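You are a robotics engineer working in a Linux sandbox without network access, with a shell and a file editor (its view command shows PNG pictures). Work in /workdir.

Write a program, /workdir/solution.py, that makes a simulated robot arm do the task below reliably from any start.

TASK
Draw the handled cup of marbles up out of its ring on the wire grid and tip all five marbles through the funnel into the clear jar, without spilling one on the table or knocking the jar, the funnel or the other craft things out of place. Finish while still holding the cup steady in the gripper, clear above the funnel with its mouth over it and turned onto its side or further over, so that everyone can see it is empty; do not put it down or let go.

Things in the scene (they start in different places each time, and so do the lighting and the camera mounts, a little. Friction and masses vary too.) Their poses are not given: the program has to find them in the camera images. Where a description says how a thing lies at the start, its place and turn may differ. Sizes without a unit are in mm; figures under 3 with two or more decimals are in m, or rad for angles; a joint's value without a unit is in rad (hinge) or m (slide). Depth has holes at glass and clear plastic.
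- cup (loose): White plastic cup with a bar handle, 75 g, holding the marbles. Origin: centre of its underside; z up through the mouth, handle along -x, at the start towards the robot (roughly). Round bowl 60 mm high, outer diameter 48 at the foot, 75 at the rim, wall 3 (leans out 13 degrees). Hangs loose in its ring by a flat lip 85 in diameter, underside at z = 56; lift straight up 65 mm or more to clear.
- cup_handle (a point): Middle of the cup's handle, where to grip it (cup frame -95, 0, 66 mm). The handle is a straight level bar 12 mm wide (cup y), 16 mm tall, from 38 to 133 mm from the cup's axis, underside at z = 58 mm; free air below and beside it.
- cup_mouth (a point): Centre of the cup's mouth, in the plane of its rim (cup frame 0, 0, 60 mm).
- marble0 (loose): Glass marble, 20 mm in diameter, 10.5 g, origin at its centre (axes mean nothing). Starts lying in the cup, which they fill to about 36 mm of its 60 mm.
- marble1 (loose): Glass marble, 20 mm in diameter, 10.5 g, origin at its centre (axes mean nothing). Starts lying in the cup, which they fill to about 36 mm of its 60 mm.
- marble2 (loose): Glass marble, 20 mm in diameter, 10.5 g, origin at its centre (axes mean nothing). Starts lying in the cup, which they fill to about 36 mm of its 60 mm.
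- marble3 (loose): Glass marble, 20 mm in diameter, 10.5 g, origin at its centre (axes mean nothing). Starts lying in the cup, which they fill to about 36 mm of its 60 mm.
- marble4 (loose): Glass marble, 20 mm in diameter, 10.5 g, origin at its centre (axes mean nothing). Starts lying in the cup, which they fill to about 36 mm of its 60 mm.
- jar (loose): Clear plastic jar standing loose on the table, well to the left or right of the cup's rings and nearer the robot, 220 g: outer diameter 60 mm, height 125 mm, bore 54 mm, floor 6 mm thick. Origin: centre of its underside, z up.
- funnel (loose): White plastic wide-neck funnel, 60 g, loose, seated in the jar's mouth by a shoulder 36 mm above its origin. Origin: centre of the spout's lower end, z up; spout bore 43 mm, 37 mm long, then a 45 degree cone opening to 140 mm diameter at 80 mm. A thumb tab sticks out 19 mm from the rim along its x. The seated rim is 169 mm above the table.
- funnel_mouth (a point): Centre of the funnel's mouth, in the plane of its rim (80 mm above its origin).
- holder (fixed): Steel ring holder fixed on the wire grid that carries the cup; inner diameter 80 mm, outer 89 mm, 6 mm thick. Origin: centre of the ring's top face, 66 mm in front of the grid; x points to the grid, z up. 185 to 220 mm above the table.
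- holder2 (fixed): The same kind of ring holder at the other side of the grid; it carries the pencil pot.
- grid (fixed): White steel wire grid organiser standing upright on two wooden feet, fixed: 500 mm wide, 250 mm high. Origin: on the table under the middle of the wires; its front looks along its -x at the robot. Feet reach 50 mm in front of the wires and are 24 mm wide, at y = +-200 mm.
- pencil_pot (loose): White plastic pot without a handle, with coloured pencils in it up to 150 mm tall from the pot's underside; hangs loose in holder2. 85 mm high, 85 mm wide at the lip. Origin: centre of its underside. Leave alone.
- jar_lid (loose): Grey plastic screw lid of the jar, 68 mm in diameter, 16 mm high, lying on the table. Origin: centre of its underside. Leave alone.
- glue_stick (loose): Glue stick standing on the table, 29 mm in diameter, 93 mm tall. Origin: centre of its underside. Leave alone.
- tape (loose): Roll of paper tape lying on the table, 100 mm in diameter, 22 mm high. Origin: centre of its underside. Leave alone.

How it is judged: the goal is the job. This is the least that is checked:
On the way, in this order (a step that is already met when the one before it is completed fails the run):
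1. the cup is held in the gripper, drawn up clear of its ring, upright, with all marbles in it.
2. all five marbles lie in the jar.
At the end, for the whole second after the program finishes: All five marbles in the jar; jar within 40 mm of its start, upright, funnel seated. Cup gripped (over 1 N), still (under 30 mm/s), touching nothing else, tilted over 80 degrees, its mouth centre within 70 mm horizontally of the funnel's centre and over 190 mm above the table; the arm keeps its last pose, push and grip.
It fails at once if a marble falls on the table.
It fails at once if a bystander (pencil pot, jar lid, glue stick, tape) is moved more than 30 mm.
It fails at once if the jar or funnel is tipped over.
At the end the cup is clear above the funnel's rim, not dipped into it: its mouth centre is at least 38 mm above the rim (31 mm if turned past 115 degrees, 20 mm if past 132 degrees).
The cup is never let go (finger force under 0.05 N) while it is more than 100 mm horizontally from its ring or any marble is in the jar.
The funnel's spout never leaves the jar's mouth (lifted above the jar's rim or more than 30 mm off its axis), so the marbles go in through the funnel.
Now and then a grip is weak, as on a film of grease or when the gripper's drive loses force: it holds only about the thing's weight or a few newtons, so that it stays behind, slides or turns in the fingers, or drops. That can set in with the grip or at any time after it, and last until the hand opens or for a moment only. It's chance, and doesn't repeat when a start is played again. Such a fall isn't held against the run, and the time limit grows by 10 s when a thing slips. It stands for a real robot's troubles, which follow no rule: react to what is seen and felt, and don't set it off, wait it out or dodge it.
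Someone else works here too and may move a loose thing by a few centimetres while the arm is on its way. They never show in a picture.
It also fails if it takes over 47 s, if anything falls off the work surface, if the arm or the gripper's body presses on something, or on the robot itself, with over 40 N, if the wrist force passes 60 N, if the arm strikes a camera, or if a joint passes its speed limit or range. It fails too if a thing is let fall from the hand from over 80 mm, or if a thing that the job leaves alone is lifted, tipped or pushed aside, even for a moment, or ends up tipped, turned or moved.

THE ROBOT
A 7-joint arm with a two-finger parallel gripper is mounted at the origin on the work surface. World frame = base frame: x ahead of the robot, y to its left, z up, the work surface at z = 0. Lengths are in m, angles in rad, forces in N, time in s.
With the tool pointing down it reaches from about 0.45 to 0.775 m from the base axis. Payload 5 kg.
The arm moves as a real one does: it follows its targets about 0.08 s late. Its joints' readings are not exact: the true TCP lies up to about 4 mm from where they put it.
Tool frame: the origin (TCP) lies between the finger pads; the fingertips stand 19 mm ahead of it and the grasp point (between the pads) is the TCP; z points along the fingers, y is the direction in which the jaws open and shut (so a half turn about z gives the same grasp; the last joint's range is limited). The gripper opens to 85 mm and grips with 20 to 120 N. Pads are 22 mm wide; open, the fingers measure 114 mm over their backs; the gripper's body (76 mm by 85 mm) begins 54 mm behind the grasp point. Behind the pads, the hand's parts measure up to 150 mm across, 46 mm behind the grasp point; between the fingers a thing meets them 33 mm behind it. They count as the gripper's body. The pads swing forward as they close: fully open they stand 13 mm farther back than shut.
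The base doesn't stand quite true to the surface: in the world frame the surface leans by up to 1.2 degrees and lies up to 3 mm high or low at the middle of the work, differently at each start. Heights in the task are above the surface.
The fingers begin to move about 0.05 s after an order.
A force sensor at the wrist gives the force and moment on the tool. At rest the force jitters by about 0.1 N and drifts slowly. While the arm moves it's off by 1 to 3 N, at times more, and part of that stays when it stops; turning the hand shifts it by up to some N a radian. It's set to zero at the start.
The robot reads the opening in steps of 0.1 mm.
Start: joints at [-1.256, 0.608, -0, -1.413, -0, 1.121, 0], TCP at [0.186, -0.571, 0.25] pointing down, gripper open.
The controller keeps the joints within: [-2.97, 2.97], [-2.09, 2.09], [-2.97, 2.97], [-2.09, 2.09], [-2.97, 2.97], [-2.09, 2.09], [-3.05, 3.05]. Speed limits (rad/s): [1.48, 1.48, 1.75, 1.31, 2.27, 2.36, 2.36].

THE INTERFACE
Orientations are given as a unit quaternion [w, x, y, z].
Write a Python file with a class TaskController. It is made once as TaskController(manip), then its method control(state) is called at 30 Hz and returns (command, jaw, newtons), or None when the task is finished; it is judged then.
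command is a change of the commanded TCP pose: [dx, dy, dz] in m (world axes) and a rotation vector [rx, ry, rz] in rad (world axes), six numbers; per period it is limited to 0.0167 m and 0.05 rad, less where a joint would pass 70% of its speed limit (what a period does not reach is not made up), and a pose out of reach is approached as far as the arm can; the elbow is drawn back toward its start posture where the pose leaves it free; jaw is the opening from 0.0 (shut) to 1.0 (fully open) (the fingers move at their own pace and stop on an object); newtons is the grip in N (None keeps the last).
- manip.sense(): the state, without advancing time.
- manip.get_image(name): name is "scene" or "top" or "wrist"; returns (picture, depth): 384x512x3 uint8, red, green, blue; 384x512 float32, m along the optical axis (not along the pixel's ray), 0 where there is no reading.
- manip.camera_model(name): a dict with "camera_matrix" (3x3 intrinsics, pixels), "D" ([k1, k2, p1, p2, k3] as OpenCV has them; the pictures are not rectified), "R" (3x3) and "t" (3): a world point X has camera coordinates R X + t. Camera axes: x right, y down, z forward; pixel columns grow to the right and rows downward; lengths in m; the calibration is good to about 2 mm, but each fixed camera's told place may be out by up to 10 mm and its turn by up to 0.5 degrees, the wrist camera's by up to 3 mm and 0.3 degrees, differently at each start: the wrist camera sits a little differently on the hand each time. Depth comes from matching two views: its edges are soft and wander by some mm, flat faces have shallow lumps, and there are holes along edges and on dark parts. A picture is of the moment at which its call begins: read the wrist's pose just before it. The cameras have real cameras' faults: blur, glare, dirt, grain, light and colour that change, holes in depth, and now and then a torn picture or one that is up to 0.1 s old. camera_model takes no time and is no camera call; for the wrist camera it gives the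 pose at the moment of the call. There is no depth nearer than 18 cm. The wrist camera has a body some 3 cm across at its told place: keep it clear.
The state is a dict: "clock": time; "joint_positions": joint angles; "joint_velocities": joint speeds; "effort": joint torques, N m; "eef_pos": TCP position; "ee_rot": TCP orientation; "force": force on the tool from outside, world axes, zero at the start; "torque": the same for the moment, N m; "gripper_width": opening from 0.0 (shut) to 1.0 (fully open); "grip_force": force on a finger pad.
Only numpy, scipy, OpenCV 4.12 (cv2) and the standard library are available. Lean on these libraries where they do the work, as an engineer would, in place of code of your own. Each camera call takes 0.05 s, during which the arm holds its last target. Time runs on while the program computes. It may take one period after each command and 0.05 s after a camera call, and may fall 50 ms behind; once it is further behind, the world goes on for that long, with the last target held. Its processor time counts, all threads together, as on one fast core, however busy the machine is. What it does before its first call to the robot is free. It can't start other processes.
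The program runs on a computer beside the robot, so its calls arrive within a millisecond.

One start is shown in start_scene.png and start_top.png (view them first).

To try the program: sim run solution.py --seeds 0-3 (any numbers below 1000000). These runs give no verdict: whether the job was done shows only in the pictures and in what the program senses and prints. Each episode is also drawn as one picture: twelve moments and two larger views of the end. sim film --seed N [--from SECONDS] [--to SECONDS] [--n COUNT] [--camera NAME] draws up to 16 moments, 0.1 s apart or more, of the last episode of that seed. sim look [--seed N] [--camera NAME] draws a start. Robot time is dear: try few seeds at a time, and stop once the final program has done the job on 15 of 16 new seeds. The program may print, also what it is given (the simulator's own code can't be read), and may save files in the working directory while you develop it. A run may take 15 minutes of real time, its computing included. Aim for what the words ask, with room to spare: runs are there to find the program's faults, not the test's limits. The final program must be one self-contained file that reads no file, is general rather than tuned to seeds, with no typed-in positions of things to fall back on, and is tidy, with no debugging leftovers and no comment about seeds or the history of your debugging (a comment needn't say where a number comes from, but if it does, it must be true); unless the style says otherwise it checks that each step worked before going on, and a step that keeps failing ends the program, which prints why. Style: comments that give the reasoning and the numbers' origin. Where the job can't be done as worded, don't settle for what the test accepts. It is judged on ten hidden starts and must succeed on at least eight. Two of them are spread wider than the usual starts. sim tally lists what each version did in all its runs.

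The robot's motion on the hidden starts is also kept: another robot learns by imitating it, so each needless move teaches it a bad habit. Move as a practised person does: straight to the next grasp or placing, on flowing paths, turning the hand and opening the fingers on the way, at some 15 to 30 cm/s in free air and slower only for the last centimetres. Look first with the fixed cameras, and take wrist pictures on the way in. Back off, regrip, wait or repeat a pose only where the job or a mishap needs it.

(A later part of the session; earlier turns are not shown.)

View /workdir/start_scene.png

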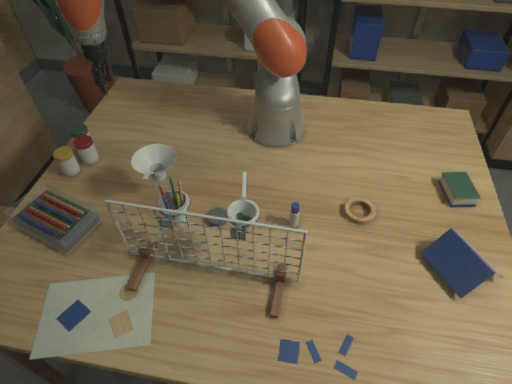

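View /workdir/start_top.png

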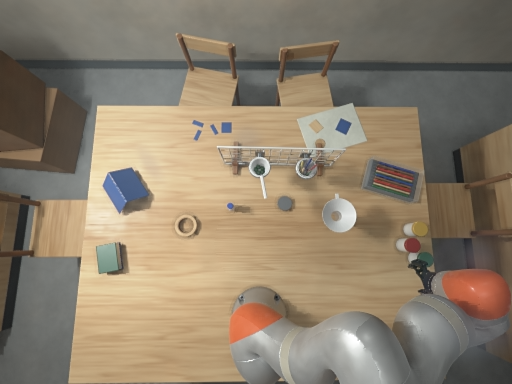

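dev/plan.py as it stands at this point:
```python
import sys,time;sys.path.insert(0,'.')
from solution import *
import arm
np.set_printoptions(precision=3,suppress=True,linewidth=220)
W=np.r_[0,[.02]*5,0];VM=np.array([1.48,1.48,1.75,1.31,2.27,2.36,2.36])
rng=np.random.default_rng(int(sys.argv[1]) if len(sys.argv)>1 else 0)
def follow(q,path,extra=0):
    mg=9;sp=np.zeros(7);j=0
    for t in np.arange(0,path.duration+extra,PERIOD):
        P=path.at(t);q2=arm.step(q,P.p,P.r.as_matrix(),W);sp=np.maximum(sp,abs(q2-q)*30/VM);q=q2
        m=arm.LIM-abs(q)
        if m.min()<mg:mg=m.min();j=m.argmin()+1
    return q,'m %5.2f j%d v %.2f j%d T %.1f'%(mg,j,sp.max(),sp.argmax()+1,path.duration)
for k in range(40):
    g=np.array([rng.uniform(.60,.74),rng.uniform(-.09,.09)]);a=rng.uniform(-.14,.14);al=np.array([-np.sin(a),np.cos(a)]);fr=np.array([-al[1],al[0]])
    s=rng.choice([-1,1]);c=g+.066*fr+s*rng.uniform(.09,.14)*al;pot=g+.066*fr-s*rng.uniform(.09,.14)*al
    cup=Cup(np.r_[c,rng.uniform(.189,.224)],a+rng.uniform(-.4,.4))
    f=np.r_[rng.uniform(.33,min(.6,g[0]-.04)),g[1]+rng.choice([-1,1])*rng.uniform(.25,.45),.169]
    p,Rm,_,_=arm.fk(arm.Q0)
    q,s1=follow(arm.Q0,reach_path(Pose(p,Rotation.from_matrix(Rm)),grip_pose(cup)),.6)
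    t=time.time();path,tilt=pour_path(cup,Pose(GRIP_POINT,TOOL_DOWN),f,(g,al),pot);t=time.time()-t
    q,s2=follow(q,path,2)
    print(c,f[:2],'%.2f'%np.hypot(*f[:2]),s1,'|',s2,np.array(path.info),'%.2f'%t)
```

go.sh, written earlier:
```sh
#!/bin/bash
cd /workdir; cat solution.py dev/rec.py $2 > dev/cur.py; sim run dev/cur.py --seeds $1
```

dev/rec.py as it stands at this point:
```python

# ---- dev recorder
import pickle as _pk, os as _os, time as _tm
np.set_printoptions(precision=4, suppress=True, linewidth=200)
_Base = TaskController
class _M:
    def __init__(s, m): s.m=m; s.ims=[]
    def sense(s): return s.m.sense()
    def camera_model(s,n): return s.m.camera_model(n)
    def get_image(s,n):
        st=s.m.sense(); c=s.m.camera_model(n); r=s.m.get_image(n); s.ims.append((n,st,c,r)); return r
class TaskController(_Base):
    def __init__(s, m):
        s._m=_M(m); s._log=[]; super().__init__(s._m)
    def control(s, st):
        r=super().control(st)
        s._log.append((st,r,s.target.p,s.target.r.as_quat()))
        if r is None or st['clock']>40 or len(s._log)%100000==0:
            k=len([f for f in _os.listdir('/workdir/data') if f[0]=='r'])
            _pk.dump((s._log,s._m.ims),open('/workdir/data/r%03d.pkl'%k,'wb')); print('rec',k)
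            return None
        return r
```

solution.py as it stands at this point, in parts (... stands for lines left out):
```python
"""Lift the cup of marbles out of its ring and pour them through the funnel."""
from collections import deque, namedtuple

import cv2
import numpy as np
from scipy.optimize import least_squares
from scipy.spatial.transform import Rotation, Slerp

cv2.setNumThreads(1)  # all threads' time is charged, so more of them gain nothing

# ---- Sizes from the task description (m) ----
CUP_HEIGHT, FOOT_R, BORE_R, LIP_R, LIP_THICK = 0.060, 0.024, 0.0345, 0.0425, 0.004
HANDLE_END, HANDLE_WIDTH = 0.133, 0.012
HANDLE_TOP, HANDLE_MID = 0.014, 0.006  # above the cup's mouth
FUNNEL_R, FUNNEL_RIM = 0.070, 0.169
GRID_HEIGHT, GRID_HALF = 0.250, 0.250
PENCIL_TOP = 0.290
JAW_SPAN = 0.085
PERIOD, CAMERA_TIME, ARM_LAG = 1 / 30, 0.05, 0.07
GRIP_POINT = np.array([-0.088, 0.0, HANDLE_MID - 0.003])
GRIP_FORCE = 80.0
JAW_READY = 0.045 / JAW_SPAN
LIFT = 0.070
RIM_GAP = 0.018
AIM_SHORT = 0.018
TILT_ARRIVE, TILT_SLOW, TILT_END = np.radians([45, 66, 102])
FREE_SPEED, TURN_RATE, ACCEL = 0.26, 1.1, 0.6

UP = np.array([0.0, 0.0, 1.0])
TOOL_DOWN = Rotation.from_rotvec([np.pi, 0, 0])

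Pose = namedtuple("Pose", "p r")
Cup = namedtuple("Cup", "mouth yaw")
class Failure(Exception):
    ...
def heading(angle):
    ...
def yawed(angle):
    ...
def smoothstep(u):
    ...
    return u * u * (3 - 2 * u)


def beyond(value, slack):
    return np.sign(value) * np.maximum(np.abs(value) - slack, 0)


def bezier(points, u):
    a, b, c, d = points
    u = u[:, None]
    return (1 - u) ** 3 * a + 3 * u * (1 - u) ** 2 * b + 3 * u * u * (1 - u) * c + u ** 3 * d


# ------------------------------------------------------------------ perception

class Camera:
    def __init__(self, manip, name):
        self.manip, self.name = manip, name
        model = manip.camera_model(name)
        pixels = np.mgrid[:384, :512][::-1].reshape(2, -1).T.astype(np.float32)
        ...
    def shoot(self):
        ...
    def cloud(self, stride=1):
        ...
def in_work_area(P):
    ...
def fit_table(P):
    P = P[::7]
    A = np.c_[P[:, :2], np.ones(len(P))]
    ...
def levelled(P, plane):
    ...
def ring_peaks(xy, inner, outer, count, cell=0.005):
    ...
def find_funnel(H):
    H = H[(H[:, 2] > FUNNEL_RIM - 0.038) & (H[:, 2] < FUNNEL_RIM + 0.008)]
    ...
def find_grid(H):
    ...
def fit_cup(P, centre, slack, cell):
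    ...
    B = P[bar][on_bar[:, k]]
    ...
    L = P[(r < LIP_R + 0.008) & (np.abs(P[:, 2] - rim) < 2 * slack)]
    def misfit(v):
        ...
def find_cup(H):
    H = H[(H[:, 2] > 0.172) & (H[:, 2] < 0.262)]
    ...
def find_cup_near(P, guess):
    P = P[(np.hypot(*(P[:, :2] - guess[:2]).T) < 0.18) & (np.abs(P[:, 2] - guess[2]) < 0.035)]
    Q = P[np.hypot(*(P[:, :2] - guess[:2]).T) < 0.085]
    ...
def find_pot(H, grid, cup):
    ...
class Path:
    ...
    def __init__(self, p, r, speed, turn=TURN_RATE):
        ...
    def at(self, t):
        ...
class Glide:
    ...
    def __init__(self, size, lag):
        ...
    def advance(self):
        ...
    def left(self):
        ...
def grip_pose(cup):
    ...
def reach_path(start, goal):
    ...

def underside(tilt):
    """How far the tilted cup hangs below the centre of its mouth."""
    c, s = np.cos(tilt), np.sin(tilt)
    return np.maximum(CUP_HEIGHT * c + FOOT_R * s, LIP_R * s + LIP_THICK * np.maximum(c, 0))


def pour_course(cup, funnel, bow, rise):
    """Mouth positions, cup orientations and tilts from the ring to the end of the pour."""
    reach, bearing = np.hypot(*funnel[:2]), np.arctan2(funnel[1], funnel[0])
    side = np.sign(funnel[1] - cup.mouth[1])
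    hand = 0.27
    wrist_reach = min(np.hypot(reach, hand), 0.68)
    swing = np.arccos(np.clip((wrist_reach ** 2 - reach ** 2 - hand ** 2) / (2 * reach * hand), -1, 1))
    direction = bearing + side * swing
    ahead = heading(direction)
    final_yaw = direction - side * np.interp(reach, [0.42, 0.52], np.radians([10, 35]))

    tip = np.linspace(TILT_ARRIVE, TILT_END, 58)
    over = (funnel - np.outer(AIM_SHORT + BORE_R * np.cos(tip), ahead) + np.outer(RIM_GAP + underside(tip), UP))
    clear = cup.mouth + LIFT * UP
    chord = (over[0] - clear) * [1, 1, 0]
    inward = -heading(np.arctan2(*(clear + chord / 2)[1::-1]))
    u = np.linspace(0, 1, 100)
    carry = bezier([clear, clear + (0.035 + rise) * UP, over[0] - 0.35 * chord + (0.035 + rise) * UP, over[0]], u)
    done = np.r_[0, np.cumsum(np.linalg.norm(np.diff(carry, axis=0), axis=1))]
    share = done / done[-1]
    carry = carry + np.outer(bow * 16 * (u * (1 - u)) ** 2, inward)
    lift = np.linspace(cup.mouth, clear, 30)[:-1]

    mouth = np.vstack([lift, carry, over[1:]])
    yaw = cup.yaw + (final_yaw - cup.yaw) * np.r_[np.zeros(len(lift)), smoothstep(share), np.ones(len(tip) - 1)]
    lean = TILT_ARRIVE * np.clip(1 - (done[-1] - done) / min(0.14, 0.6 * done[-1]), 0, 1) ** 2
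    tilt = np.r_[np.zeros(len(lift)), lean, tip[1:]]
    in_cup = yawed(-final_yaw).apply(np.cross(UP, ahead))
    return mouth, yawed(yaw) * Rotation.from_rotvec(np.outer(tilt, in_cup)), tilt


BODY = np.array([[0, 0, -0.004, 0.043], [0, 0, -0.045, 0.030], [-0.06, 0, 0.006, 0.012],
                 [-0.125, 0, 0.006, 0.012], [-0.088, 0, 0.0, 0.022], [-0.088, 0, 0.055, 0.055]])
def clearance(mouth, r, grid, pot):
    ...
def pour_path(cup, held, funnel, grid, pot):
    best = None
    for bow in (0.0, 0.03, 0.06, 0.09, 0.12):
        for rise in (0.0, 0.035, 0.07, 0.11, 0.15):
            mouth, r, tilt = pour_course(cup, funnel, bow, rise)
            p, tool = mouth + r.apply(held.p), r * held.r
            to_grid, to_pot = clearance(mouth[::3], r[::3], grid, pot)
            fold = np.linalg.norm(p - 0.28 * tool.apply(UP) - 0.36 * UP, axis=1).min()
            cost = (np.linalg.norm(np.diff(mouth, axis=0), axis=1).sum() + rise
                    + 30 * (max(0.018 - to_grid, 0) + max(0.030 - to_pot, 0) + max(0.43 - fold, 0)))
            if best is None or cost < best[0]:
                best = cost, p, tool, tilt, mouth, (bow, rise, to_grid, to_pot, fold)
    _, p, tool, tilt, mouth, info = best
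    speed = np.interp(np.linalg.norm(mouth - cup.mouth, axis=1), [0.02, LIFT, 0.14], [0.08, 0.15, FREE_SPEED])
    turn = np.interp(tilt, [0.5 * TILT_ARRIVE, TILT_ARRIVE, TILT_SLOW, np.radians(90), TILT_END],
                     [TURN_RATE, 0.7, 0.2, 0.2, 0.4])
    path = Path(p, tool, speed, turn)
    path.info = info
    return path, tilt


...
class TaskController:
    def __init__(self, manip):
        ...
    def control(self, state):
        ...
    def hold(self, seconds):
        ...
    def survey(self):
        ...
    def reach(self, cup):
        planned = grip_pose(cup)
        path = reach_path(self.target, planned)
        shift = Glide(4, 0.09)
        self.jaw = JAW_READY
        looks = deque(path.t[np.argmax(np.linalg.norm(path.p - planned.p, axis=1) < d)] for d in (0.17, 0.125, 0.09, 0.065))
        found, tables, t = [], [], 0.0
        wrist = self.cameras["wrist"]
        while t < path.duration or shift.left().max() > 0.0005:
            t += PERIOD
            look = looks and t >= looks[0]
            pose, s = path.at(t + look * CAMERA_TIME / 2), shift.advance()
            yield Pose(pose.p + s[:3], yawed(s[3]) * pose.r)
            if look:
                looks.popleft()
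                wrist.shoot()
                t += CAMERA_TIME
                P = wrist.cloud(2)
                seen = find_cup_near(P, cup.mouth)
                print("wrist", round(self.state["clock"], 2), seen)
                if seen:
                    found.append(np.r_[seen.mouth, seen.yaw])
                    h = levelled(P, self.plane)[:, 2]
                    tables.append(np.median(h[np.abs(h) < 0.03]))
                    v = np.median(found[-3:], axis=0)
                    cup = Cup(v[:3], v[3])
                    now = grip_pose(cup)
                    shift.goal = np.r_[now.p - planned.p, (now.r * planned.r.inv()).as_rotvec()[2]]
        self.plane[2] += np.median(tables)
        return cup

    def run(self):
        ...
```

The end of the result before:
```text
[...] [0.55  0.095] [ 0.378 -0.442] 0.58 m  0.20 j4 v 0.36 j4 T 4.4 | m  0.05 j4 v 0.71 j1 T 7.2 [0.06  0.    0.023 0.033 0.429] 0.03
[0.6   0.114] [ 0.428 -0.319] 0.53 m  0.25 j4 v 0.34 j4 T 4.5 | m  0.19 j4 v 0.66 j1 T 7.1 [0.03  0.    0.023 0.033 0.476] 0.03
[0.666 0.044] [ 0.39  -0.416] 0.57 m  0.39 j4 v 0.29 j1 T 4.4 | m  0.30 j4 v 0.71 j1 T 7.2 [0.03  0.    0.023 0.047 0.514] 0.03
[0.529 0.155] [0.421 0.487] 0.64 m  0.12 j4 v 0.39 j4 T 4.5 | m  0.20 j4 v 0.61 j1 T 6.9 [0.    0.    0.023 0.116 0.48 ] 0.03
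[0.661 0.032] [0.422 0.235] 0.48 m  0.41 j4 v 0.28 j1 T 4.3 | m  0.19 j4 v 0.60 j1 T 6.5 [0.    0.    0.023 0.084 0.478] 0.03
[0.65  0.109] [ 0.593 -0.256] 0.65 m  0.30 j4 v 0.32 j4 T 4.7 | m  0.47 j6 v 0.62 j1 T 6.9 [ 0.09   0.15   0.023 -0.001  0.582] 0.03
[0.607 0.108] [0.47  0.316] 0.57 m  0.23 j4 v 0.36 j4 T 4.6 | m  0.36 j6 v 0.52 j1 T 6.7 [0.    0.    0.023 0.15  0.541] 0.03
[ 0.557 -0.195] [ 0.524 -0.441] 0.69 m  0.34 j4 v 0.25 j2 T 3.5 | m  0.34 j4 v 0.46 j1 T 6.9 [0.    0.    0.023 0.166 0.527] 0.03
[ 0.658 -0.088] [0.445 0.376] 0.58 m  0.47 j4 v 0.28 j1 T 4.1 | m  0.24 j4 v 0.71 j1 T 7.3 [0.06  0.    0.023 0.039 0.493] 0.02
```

```bash
cd /workdir; python - <<'E'
s=open('solution.py').read()
s=s.replace("def pour_course(cup, funnel, bow, rise):","def pour_course(cup, funnel, bow, rise, slant):")
s=s.replace("np.interp(reach, [0.42, 0.52], np.radians([10, 35]))","slant")
s=s.replace("""    for bow in (0.0, 0.03, 0.06, 0.09, 0.12):
        for rise in (0.0, 0.035, 0.07, 0.11, 0.15):
            mouth, r, tilt = pour_course(cup, funnel, bow, rise)""","""    for slant in np.radians([40, 10, 70]):
        for bow, rise in [(b, h) for b in (0.0, 0.03, 0.06, 0.09, 0.12) for h in (0.0, 0.05, 0.11)]:
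            mouth, r, tilt = pour_course(cup, funnel, bow, rise, slant)""")
s=s.replace(".sum() + rise\n",".sum() + rise + 0.1 * abs(slant - np.radians(40))\n").replace("0.43 - fold","0.44 - fold")
s=s.replace("(bow, rise, to_grid","(slant, bow, rise, to_grid").replace("0.26, 1.1, 0.6","0.25, 0.9, 0.6")
open('solution.py','w').write(s)
E
python dev/plan.py | cut -c1-38,66-; dev/go.sh 0-1
```

```text
[ 0.607 -0.163] [ 0.477 -0.478] 0.68 m m  0.46 j4 v 0.48 j1 T 7.4 [0.698 0.    0.    0.023 0.168 0.561] 0.04
[0.636 0.03 ] [ 0.411 -0.424] 0.59 m    0.28 j4 v 0.57 j1 T 7.6 [0.698 0.03  0.    0.023 0.046 0.508] 0.04
[0.532 0.05 ] [0.49  0.312] 0.58 m  0.0.19 j4 v 0.52 j1 T 6.4 [0.698 0.    0.    0.023 0.103 0.476] 0.05
[0.643 0.102] [0.582 0.302] 0.66 m  0.0.50 j6 v 0.45 j1 T 6.6 [0.698 0.    0.    0.023 0.102 0.577] 0.04
[0.611 0.076] [ 0.353 -0.449] 0.57 m    0.17 j4 v 0.60 j1 T 7.7 [0.698 0.03  0.    0.023 0.038 0.469] 0.04
[ 0.656 -0.16 ] [ 0.392 -0.307] 0.50 m m  0.18 j4 v 0.44 j1 T 7.3 [0.698 0.    0.    0.023 0.106 0.475] 0.09
[0.603 0.058] [0.429 0.217] 0.48 m  0.0.13 j4 v 0.46 j1 T 6.5 [0.698 0.    0.    0.023 0.105 0.458] 0.04
[ 0.62  -0.037] [0.586 0.419] 0.72 m    0.35 j4 v 0.54 j1 T 7.3 [1.222 0.12  0.11  0.023 0.001 0.529] 0.08
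[ 0.641 -0.112] [0.361 0.395] 0.54 m    0.23 j4 v 0.65 j1 T 7.3 [0.698 0.03  0.    0.023 0.039 0.492] 0.07
[ 0.646 -0.045] [0.57  0.499] 0.76 m    0.30 j4 v 0.51 j1 T 7.5 [1.222 0.12  0.05  0.023 0.034 0.512] 0.07
[ 0.61  -0.157] [0.341 0.348] 0.49 m    0.08 j4 v 0.63 j1 T 7.3 [0.698 0.06  0.    0.023 0.041 0.441] 0.05
[ 0.628 -0.217] [ 0.557 -0.348] 0.66 m m  0.52 j6 v 0.41 j1 T 6.6 [0.698 0.    0.    0.023 0.119 0.594] 0.04
[ 0.596 -0.123] [0.364 0.295] 0.47 m    0.09 j4 v 0.57 j1 T 8.0 [0.175 0.06  0.    0.023 0.03  0.443] 0.04
[ 0.625 -0.1  ] [0.589 0.334] 0.68 m    0.35 j4 v 0.54 j1 T 7.4 [ 0.698  0.12   0.11  -0.001 -0.01   0.529] 0.04
[0.601 0.12 ] [ 0.442 -0.399] 0.60 m    0.13 j4 v 0.57 j1 T 7.8 [0.698 0.06  0.    0.023 0.045 0.456] 0.04
[ 0.524 -0.119] [0.53  0.238] 0.58 m    0.18 j4 v 0.53 j1 T 7.2 [ 0.698  0.     0.     0.023 -0.043  0.474] 0.05
[ 0.587 -0.141] [0.568 0.34 ] 0.66 m    0.24 j4 v 0.63 j1 T 7.3 [1.222 0.12  0.11  0.023 0.003 0.492] 0.04
[ 0.575 -0.041] [ 0.58  -0.311] 0.66 m m  0.30 j4 v 0.42 j1 T 7.2 [0.698 0.03  0.    0.023 0.167 0.515] 0.04
[ 0.642 -0.164] [0.482 0.32 ] 0.58 m    0.27 j4 v 0.62 j1 T 7.1 [0.698 0.06  0.    0.023 0.046 0.504] 0.07
[ 0.562 -0.135] [ 0.582 -0.363] 0.69 m m  0.19 j4 v 0.40 j1 T 7.3 [0.698 0.09  0.    0.018 0.159 0.479] 0.06
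[0.573 0.059] [ 0.465 -0.455] 0.65 m    0.11 j4 v 0.56 j1 T 7.5 [0.698 0.12  0.05  0.023 0.03  0.449] 0.07
[0.571 0.082] [0.563 0.383] 0.68 m  0.0.30 j4 v 0.47 j1 T 7.2 [0.698 0.    0.    0.023 0.106 0.513] 0.04
[ 0.647 -0.192] [ 0.512 -0.381] 0.64 m m  0.45 j6 v 0.45 j1 T 6.5 [0.698 0.    0.    0.023 0.137 0.601] 0.04
[0.633 0.087] [0.462 0.441] 0.64 m  0.0.44 j6 v 0.55 j1 T 7.0 [0.698 0.    0.    0.023 0.1   0.565] 0.04
[0.549 0.208] [ 0.347 -0.334] 0.48 m    0.11 j4 v 0.57 j1 T 8.4 [0.175 0.03  0.05  0.023 0.037 0.451] 0.07
[ 0.604 -0.154] [0.521 0.376] 0.64 m    0.22 j4 v 0.58 j1 T 7.8 [0.698 0.12  0.11  0.023 0.026 0.488] 0.06
[0.637 0.07 ] [ 0.44  -0.282] 0.52 m    0.24 j4 v 0.55 j1 T 6.9 [0.698 0.03  0.    0.023 0.049 0.495] 0.04
[ 0.625 -0.06 ] [0.595 0.508] 0.78 m    0.35 j4 v 0.55 j4 T 7.9 [1.222 0.12  0.11  0.023 0.024 0.53 ] 0.04
[ 0.62  -0.094] [ 0.484 -0.223] 0.53 m m  0.28 j4 v 0.40 j1 T 7.0 [0.698 0.    0.    0.023 0.16  0.507] 0.07
[ 0.588 -0.187] [ 0.515 -0.491] 0.71 m m  0.46 j4 v 0.44 j1 T 7.7 [0.698 0.    0.    0.023 0.133 0.562] 0.08
[ 0.645 -0.094] [0.599 0.335] 0.69 m    0.22 j4 v 0.58 j1 T 7.0 [1.222 0.12  0.    0.023 0.007 0.488] 0.08
[0.55  0.095] [ 0.378 -0.442] 0.58 m    0.11 j4 v 0.58 j1 T 7.5 [0.698 0.06  0.05  0.023 0.04  0.449] 0.08
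[0.6   0.114] [ 0.428 -0.319] 0.53 m    0.18 j4 v 0.55 j1 T 7.5 [0.698 0.03  0.    0.023 0.033 0.474] 0.06
[0.666 0.044] [ 0.39  -0.416] 0.57 m    0.30 j4 v 0.59 j1 T 7.6 [0.698 0.03  0.    0.023 0.047 0.512] 0.08
[0.529 0.155] [0.421 0.487] 0.64 m  0.0.20 j4 v 0.52 j1 T 7.2 [0.698 0.    0.    0.023 0.116 0.48 ] 0.08
[0.661 0.032] [0.422 0.235] 0.48 m  0.0.14 j4 v 0.51 j1 T 6.5 [0.698 0.    0.    0.023 0.084 0.461] 0.08
[0.65  0.109] [ 0.593 -0.256] 0.65 m    0.24 j4 v 0.53 j1 T 7.0 [ 0.698  0.12   0.     0.023 -0.002  0.495] 0.08
[0.607 0.108] [0.47  0.316] 0.57 m  0.0.37 j6 v 0.46 j1 T 7.0 [0.698 0.    0.    0.023 0.15  0.538] 0.04
[ 0.557 -0.195] [ 0.524 -0.441] 0.69 m m  0.34 j4 v 0.42 j1 T 7.2 [0.698 0.    0.    0.023 0.166 0.527] 0.06
[ 0.658 -0.088] [0.445 0.376] 0.58 m    0.23 j4 v 0.59 j1 T 7.7 [0.698 0.06  0.    0.023 0.039 0.492] 0.04
seed 0: stopped at 3.36 s: the program stopped with an error, or used up its computing time (3.36 s, 0.06 s of it while the program computed)
  peaks (forces smoothed over 0.04 s; joint_speed as a share of its limit): {'wrist_N': 4.05, 'joint_speed': 0.27}
  printed:
    Traceback (most recent call last):
      File "/workdir/dev/cur.py", line 469, in control
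        r=super().control(st)
      File "/workdir/dev/cur.py", line 362, in control
        goal = next(self.script, None)
      File "/workdir/dev/cur.py", line 430, in run
        cup = yield from self.reach(cup)
              ^^^^^^^^^^^^^^^^^^^^^^^^^^
      File "/workdir/dev/cur.py", line 408, in reach
        pose, s = path.at(t + look * CAMERA_TIME / 2), shift.advance()
                              ~~~~~^~~~~~~~~~~~~
    TypeError: can't multiply sequence by non-int of type 'float'
    {'scene': (Cup(mouth=array([ 0.5592, -0.0779,  0.21  ]), yaw=np.float64(0.17467916277811527)), array([0.4674, 0.2585])), 'top': (Cup(mouth=array([ 0.5655, -0.0779,  0.2057]), yaw=np.float64(0.1722834123662532)), array([0.4773, 0.2574]))} (array([0.6255, 0.0002]), array([0.0886, 0.9961], dtype=float32)) [0.5712 0.1349]
    wrist 2.42 None
    wrist 2.81 Cup(mouth=array([ 0.5585, -0.0831,  0.2098]), yaw=np.float64(0.17287974571283643))
    wrist 3.09 Cup(mouth=array([ 0.5589, -0.0827,  0.2099]), yaw=np.float64(0.17148642231134487))
    wrist 3.31 Cup(mouth=array([ 0.5592, -0.0827,  0.21  ]), yaw=np.float64(0.16662592549196112))
seed 1: stopped at 3.66 s: the program stopped with an error, or used up its computing time (3.66 s, 0.12 s of it while the program computed)
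  peaks (forces smoothed over 0.04 s; joint_speed as a share of its limit): {'wrist_N': 4.06, 'joint_speed': 0.28}
  printed:
    Traceback (most recent call last):
      File "/workdir/dev/cur.py", line 469, in control
        r=super().control(st)
      File "/workdir/dev/cur.py", line 362, in control
        goal = next(self.script, None)
      File "/workdir/dev/cur.py", line 430, in run
        cup = yield from self.reach(cup)
              ^^^^^^^^^^^^^^^^^^^^^^^^^^
      File "/workdir/dev/cur.py", line 408, in reach
        pose, s = path.at(t + look * CAMERA_TIME / 2), shift.advance()
                              ~~~~~^~~~~~~~~~~~~
    TypeError: can't multiply sequence by non-int of type 'float'
    {'scene': (Cup(mouth=array([ 0.6143, -0.0631,  0.216 ]), yaw=np.float64(-0.170500773586127)), array([ 0.5619, -0.3715])), 'top': (Cup(mouth=array([ 0.5951, -0.0493,  0.2167]), yaw=np.float64(-0.21490168092822687)), array([ 0.5478, -0.3612]))} (array([0.6644, 0.0684]), array([-0.0715,  0.9974], dtype=float32)) [0.5911 0.1672]
    wrist 2.73 Cup(mouth=array([ 0.6019, -0.0653,  0.215 ]), yaw=np.float64(-0.19239046700622803))
    wrist 3.08 Cup(mouth=array([ 0.602 , -0.0645,  0.2154]), yaw=np.float64(-0.19044856304639982))
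    wrist 3.39 Cup(mouth=array([ 0.6022, -0.064 ,  0.2156]), yaw=np.float64(-0.19262083385359663))
    wrist 3.61 Cup(mouth=array([ 0.6022, -0.064 ,  0.2156]), yaw=np.float64(-0.19582437642997572))
seed 0 drawn, picture: /workdir/pics/film_11_0.png
seed 1 drawn, picture: /workdir/pics/film_11_1.png
2 run
```

```bash
cd /workdir; python - <<'E'
s=open('solution.py').read()
s=s.replace("look = looks and t","look = bool(looks) and t")
a=s.index("def bezier");b=s.index("# ------------------------------------------------------------------ perception")
s=s[:a]+'''def bezier(points, u):
    return BPoly(np.array(points)[:, None], [0, 1])(u)


'''+s[b:]
s=s.replace("from scipy.optimize","from scipy.interpolate import BPoly\nfrom scipy.optimize")
a=s.index("    carry = bezier(");b=s.index("    lift = np.lin")
s=s[:a]+'''    arch = bow * inward + (0.02 + rise) * UP
    carry = bezier([clear, clear + (0.03 + rise / 2) * UP, clear + 0.35 * chord + arch,
                    over[0] - 0.12 * chord + arch, over[0]], u)
    done = np.r_[0, np.cumsum(np.linalg.norm(np.diff(carry, axis=0), axis=1))]
    share = done / done[-1]
'''+s[b:]
s=s.replace("(0.0, 0.03, 0.06, 0.09, 0.12) for h in (0.0, 0.05, 0.11)","(0.0, 0.05, 0.10, 0.16, 0.22) for h in (0.0, 0.07, 0.16)")
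s=s.replace("inward = -heading(np.arctan2(*(clear + chord / 2)[1::-1]))","inward = side * np.cross(UP, chord) / np.linalg.norm(chord)")
open('solution.py','w').write(s)
E
python dev/plan.py | cut -c1-38,66-; dev/go.sh 0-1
```

```text
[ 0.607 -0.163] [ 0.477 -0.478] 0.68 m m  0.46 j4 v 0.48 j1 T 7.4 [0.698 0.    0.    0.023 0.168 0.561] 0.05
[0.636 0.03 ] [ 0.411 -0.424] 0.59 m    0.27 j4 v 0.57 j1 T 7.6 [0.698 0.05  0.    0.023 0.047 0.505] 0.06
[0.532 0.05 ] [0.49  0.312] 0.58 m  0.0.19 j4 v 0.52 j1 T 6.4 [0.698 0.    0.    0.023 0.103 0.476] 0.04
[0.643 0.102] [0.582 0.302] 0.66 m  0.0.50 j6 v 0.45 j1 T 6.6 [0.698 0.    0.    0.023 0.102 0.577] 0.05
[0.611 0.076] [ 0.353 -0.449] 0.57 m    0.15 j4 v 0.59 j1 T 7.7 [0.698 0.05  0.    0.023 0.039 0.465] 0.05
[ 0.656 -0.16 ] [ 0.392 -0.307] 0.50 m m  0.18 j4 v 0.44 j1 T 7.3 [0.698 0.    0.    0.023 0.106 0.475] 0.04
[0.603 0.058] [0.429 0.217] 0.48 m  0.0.13 j4 v 0.46 j1 T 6.5 [0.698 0.    0.    0.023 0.105 0.458] 0.06
[ 0.62  -0.037] [0.586 0.419] 0.72 m    0.18 j4 v 0.54 j4 T 7.3 [1.222 0.22  0.    0.023 0.039 0.475] 0.05
[ 0.641 -0.112] [0.361 0.395] 0.54 m    0.20 j4 v 0.65 j1 T 7.3 [0.698 0.05  0.    0.023 0.04  0.482] 0.04
[ 0.646 -0.045] [0.57  0.499] 0.76 m    0.34 j4 v 0.59 j4 T 7.7 [0.698 0.16  0.    0.023 0.045 0.524] 0.04
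[ 0.61  -0.157] [0.341 0.348] 0.49 m    0.10 j4 v 0.64 j1 T 7.6 [0.175 0.1   0.    0.023 0.042 0.448] 0.04
[ 0.628 -0.217] [ 0.557 -0.348] 0.66 m m  0.52 j6 v 0.41 j1 T 6.6 [0.698 0.    0.    0.023 0.119 0.594] 0.06
[ 0.596 -0.123] [0.364 0.295] 0.47 m    0.07 j4 v 0.57 j1 T 7.9 [0.175 0.1   0.    0.023 0.037 0.437] 0.08
[ 0.625 -0.1  ] [0.589 0.334] 0.68 m    0.12 j4 v 0.55 j1 T 7.2 [ 1.222  0.22   0.    -0.001  0.035  0.454] 0.05
[0.601 0.12 ] [ 0.442 -0.399] 0.60 m    0.10 j4 v 0.56 j1 T 7.8 [0.698 0.1   0.    0.023 0.052 0.448] 0.03
[ 0.524 -0.119] [0.53  0.238] 0.58 m    0.09 j4 v 0.49 j1 T 7.3 [ 0.698  0.1    0.     0.023 -0.024  0.443] 0.05
[ 0.587 -0.141] [0.568 0.34 ] 0.66 m    0.12 j4 v 0.56 j1 T 7.4 [1.222 0.22  0.07  0.023 0.054 0.452] 0.04
[ 0.575 -0.041] [ 0.58  -0.311] 0.66 m m  0.30 j4 v 0.40 j1 T 7.2 [0.698 0.05  0.    0.023 0.167 0.515] 0.04
[ 0.642 -0.164] [0.482 0.32 ] 0.58 m    0.22 j4 v 0.64 j1 T 7.1 [0.698 0.1   0.    0.023 0.051 0.488] 0.03
[ 0.562 -0.135] [ 0.582 -0.363] 0.69 m m  0.30 j4 v 0.36 j7 T 7.2 [0.698 0.05  0.    0.023 0.16  0.513] 0.04
[0.573 0.059] [ 0.465 -0.455] 0.65 m    0.10 j4 v 0.54 j1 T 7.4 [0.698 0.16  0.    0.023 0.053 0.446] 0.03
[0.571 0.082] [0.563 0.383] 0.68 m  0.0.30 j4 v 0.47 j1 T 7.3 [0.698 0.    0.    0.023 0.106 0.513] 0.03
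[ 0.647 -0.192] [ 0.512 -0.381] 0.64 m m  0.45 j6 v 0.45 j1 T 6.5 [0.698 0.    0.    0.023 0.137 0.601] 0.04
[0.633 0.087] [0.462 0.441] 0.64 m  0.0.44 j6 v 0.55 j1 T 7.0 [0.698 0.    0.    0.023 0.1   0.565] 0.04
[0.549 0.208] [ 0.347 -0.334] 0.48 m    0.08 j4 v 0.53 j7 T 7.9 [0.698 0.05  0.07  0.023 0.047 0.44 ] 0.03
[ 0.604 -0.154] [0.521 0.376] 0.64 m    0.10 j4 v 0.54 j1 T 7.8 [0.698 0.22  0.07  0.023 0.046 0.447] 0.03
[0.637 0.07 ] [ 0.44  -0.282] 0.52 m    0.21 j4 v 0.55 j1 T 6.9 [0.698 0.05  0.    0.023 0.057 0.483] 0.04
[ 0.625 -0.06 ] [0.595 0.508] 0.78 m    0.22 j4 v 0.71 j4 T 8.3 [0.698 0.22  0.    0.023 0.057 0.489] 0.04
[ 0.62  -0.094] [ 0.484 -0.223] 0.53 m m  0.28 j4 v 0.40 j1 T 7.0 [0.698 0.    0.    0.023 0.16  0.507] 0.03
[ 0.588 -0.187] [ 0.515 -0.491] 0.71 m m  0.46 j4 v 0.44 j1 T 7.7 [0.698 0.    0.    0.023 0.133 0.562] 0.03
[ 0.645 -0.094] [0.599 0.335] 0.69 m    0.27 j4 v 0.57 j1 T 6.9 [1.222 0.16  0.    0.023 0.044 0.502] 0.05
[0.55  0.095] [ 0.378 -0.442] 0.58 m    0.12 j4 v 0.54 j1 T 7.5 [0.698 0.1   0.07  0.023 0.046 0.453] 0.05
[0.6   0.114] [ 0.428 -0.319] 0.53 m    0.16 j4 v 0.55 j1 T 7.5 [0.698 0.05  0.    0.023 0.039 0.468] 0.05
[0.666 0.044] [ 0.39  -0.416] 0.57 m    0.28 j4 v 0.59 j1 T 7.5 [0.698 0.05  0.    0.023 0.048 0.506] 0.05
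[0.529 0.155] [0.421 0.487] 0.64 m  0.0.20 j4 v 0.52 j1 T 7.2 [0.698 0.    0.    0.023 0.116 0.48 ] 0.08
[0.661 0.032] [0.422 0.235] 0.48 m  0.0.14 j4 v 0.51 j1 T 6.6 [0.698 0.    0.    0.023 0.084 0.461] 0.07
[0.65  0.109] [ 0.593 -0.256] 0.65 m    0.23 j4 v 0.57 j1 T 6.7 [1.222 0.16  0.    0.023 0.03  0.489] 0.03
[0.607 0.108] [0.47  0.316] 0.57 m  0.0.37 j6 v 0.46 j1 T 7.0 [0.698 0.    0.    0.023 0.15  0.539] 0.03
[ 0.557 -0.195] [ 0.524 -0.441] 0.69 m m  0.34 j4 v 0.42 j1 T 7.2 [0.698 0.    0.    0.023 0.166 0.527] 0.03
[ 0.658 -0.088] [0.445 0.376] 0.58 m    0.20 j4 v 0.59 j1 T 7.6 [0.698 0.1   0.    0.023 0.046 0.48 ] 0.03
seed 0: ran (13.69 s, 0.17 s of it while the program computed)
  peaks (forces smoothed over 0.04 s; joint_speed as a share of its limit): {'wrist_N': 5.28, 'joint_speed': 0.58}
  printed:
    {'scene': (Cup(mouth=array([ 0.5592, -0.0777,  0.2071]), yaw=np.float64(0.19492516182033812)), array([0.4659, 0.2571])), 'top': (Cup(mouth=array([ 0.5658, -0.0775,  0.2043]), yaw=np.float64(0.1692605052275437)), array([0.4769, 0.2577]))} (array([0.6257, 0.0013]), array([0.0884, 0.9961], dtype=float32)) [0.5712 0.1337]
    wrist 2.49 None
    wrist 2.88 Cup(mouth=array([ 0.5588, -0.0829,  0.2098]), yaw=np.float64(0.1712599059909528))
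    wrist 3.16 Cup(mouth=array([ 0.5589, -0.0826,  0.21  ]), yaw=np.float64(0.17026427321562942))
    wrist 3.38 Cup(mouth=array([ 0.5592, -0.0826,  0.21  ]), yaw=np.float64(0.16873427309776592))
    err [ 0.0001 -0.     -0.0002]
    [array([0.4656, 0.2521]), array([0.47  , 0.2526])] [0.4678 0.2524 0.1745] (np.float64(0.6981317007977318), 0.1, 0.0, np.float64(0.016278779687434845), np.float64(0.004044604935968331), np.float64(0.4444811872017025)) 6.816005553083311
    rec 1
seed 1: ran (14.09 s, 0.24 s of it while the program computed)
  peaks (forces smoothed over 0.04 s; joint_speed as a share of its limit): {'wrist_N': 4.83, 'joint_speed': 0.52}
  printed:
    {'scene': (Cup(mouth=array([ 0.6121, -0.0628,  0.2169]), yaw=np.float64(-0.19048673872114547)), array([ 0.5609, -0.3716])), 'top': (Cup(mouth=array([ 0.5969, -0.049 ,  0.2115]), yaw=np.float64(-0.19814416796848255)), array([ 0.5502, -0.3626]))} (array([0.664 , 0.0702]), array([-0.0721,  0.9974], dtype=float32)) [0.5908 0.1675]
    wrist 2.7 Cup(mouth=array([ 0.602 , -0.0652,  0.2151]), yaw=np.float64(-0.19137093098256644))
    wrist 3.05 Cup(mouth=array([ 0.6022, -0.0646,  0.2154]), yaw=np.float64(-0.18975369831768452))
    wrist 3.37 Cup(mouth=array([ 0.6021, -0.064 ,  0.2156]), yaw=np.float64(-0.19363403246743252))
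    wrist 3.58 Cup(mouth=array([ 0.6022, -0.064 ,  0.2156]), yaw=np.float64(-0.19705178971016965))
    err [ 0.0001 -0.     -0.0002]
    [array([ 0.551 , -0.3728]), array([ 0.5554, -0.3777])] [ 0.5532 -0.3752  0.1663] (np.float64(0.6981317007977318), 0.0, 0.0, np.float64(0.01834356893058664), np.float64(0.1130881934725633), np.float64(0.53619582513481)) 6.903877927535263
    rec 0
seed 0 drawn, picture: /workdir/pics/film_13_0.png
seed 1 drawn, picture: /workdir/pics/film_13_1.png
2 run
```

View /workdir/pics/film_13_0.png

```bash
cd /workdir; cat > dev/show.py <<'E'
import sys,pickle,cv2,numpy as np
log,ims=pickle.load(open('data/r%03d.pkl'%int(sys.argv[1]),'rb'))
t0=float(sys.argv[2]) if len(sys.argv)>2 else 0
t1=float(sys.argv[3]) if len(sys.argv)>3 else 99
T=[]
for n,st,c,(im,z) in ims:
    if not t0<=st['clock']<=t1: continue
    a=im[...,::-1].copy()
    if len(sys.argv)>4: a[z==0]=a[z==0]*.5+[100,0,100]
    cv2.putText(a,'%s %.2f'%(n,st['clock']),(5,375),0,1,(0,0,255),2);T.append(cv2.resize(a,(384,288),interpolation=cv2.INTER_AREA))
T=T[:25]
while len(T)%5:T.append(T[0]*0)
cv2.imwrite('pics/s.png',np.vstack([np.hstack(T[i:i+5]) for i in range(0,len(T),5)]))
E
python dev/show.py 1 2
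```

View /workdir/pics/s.png

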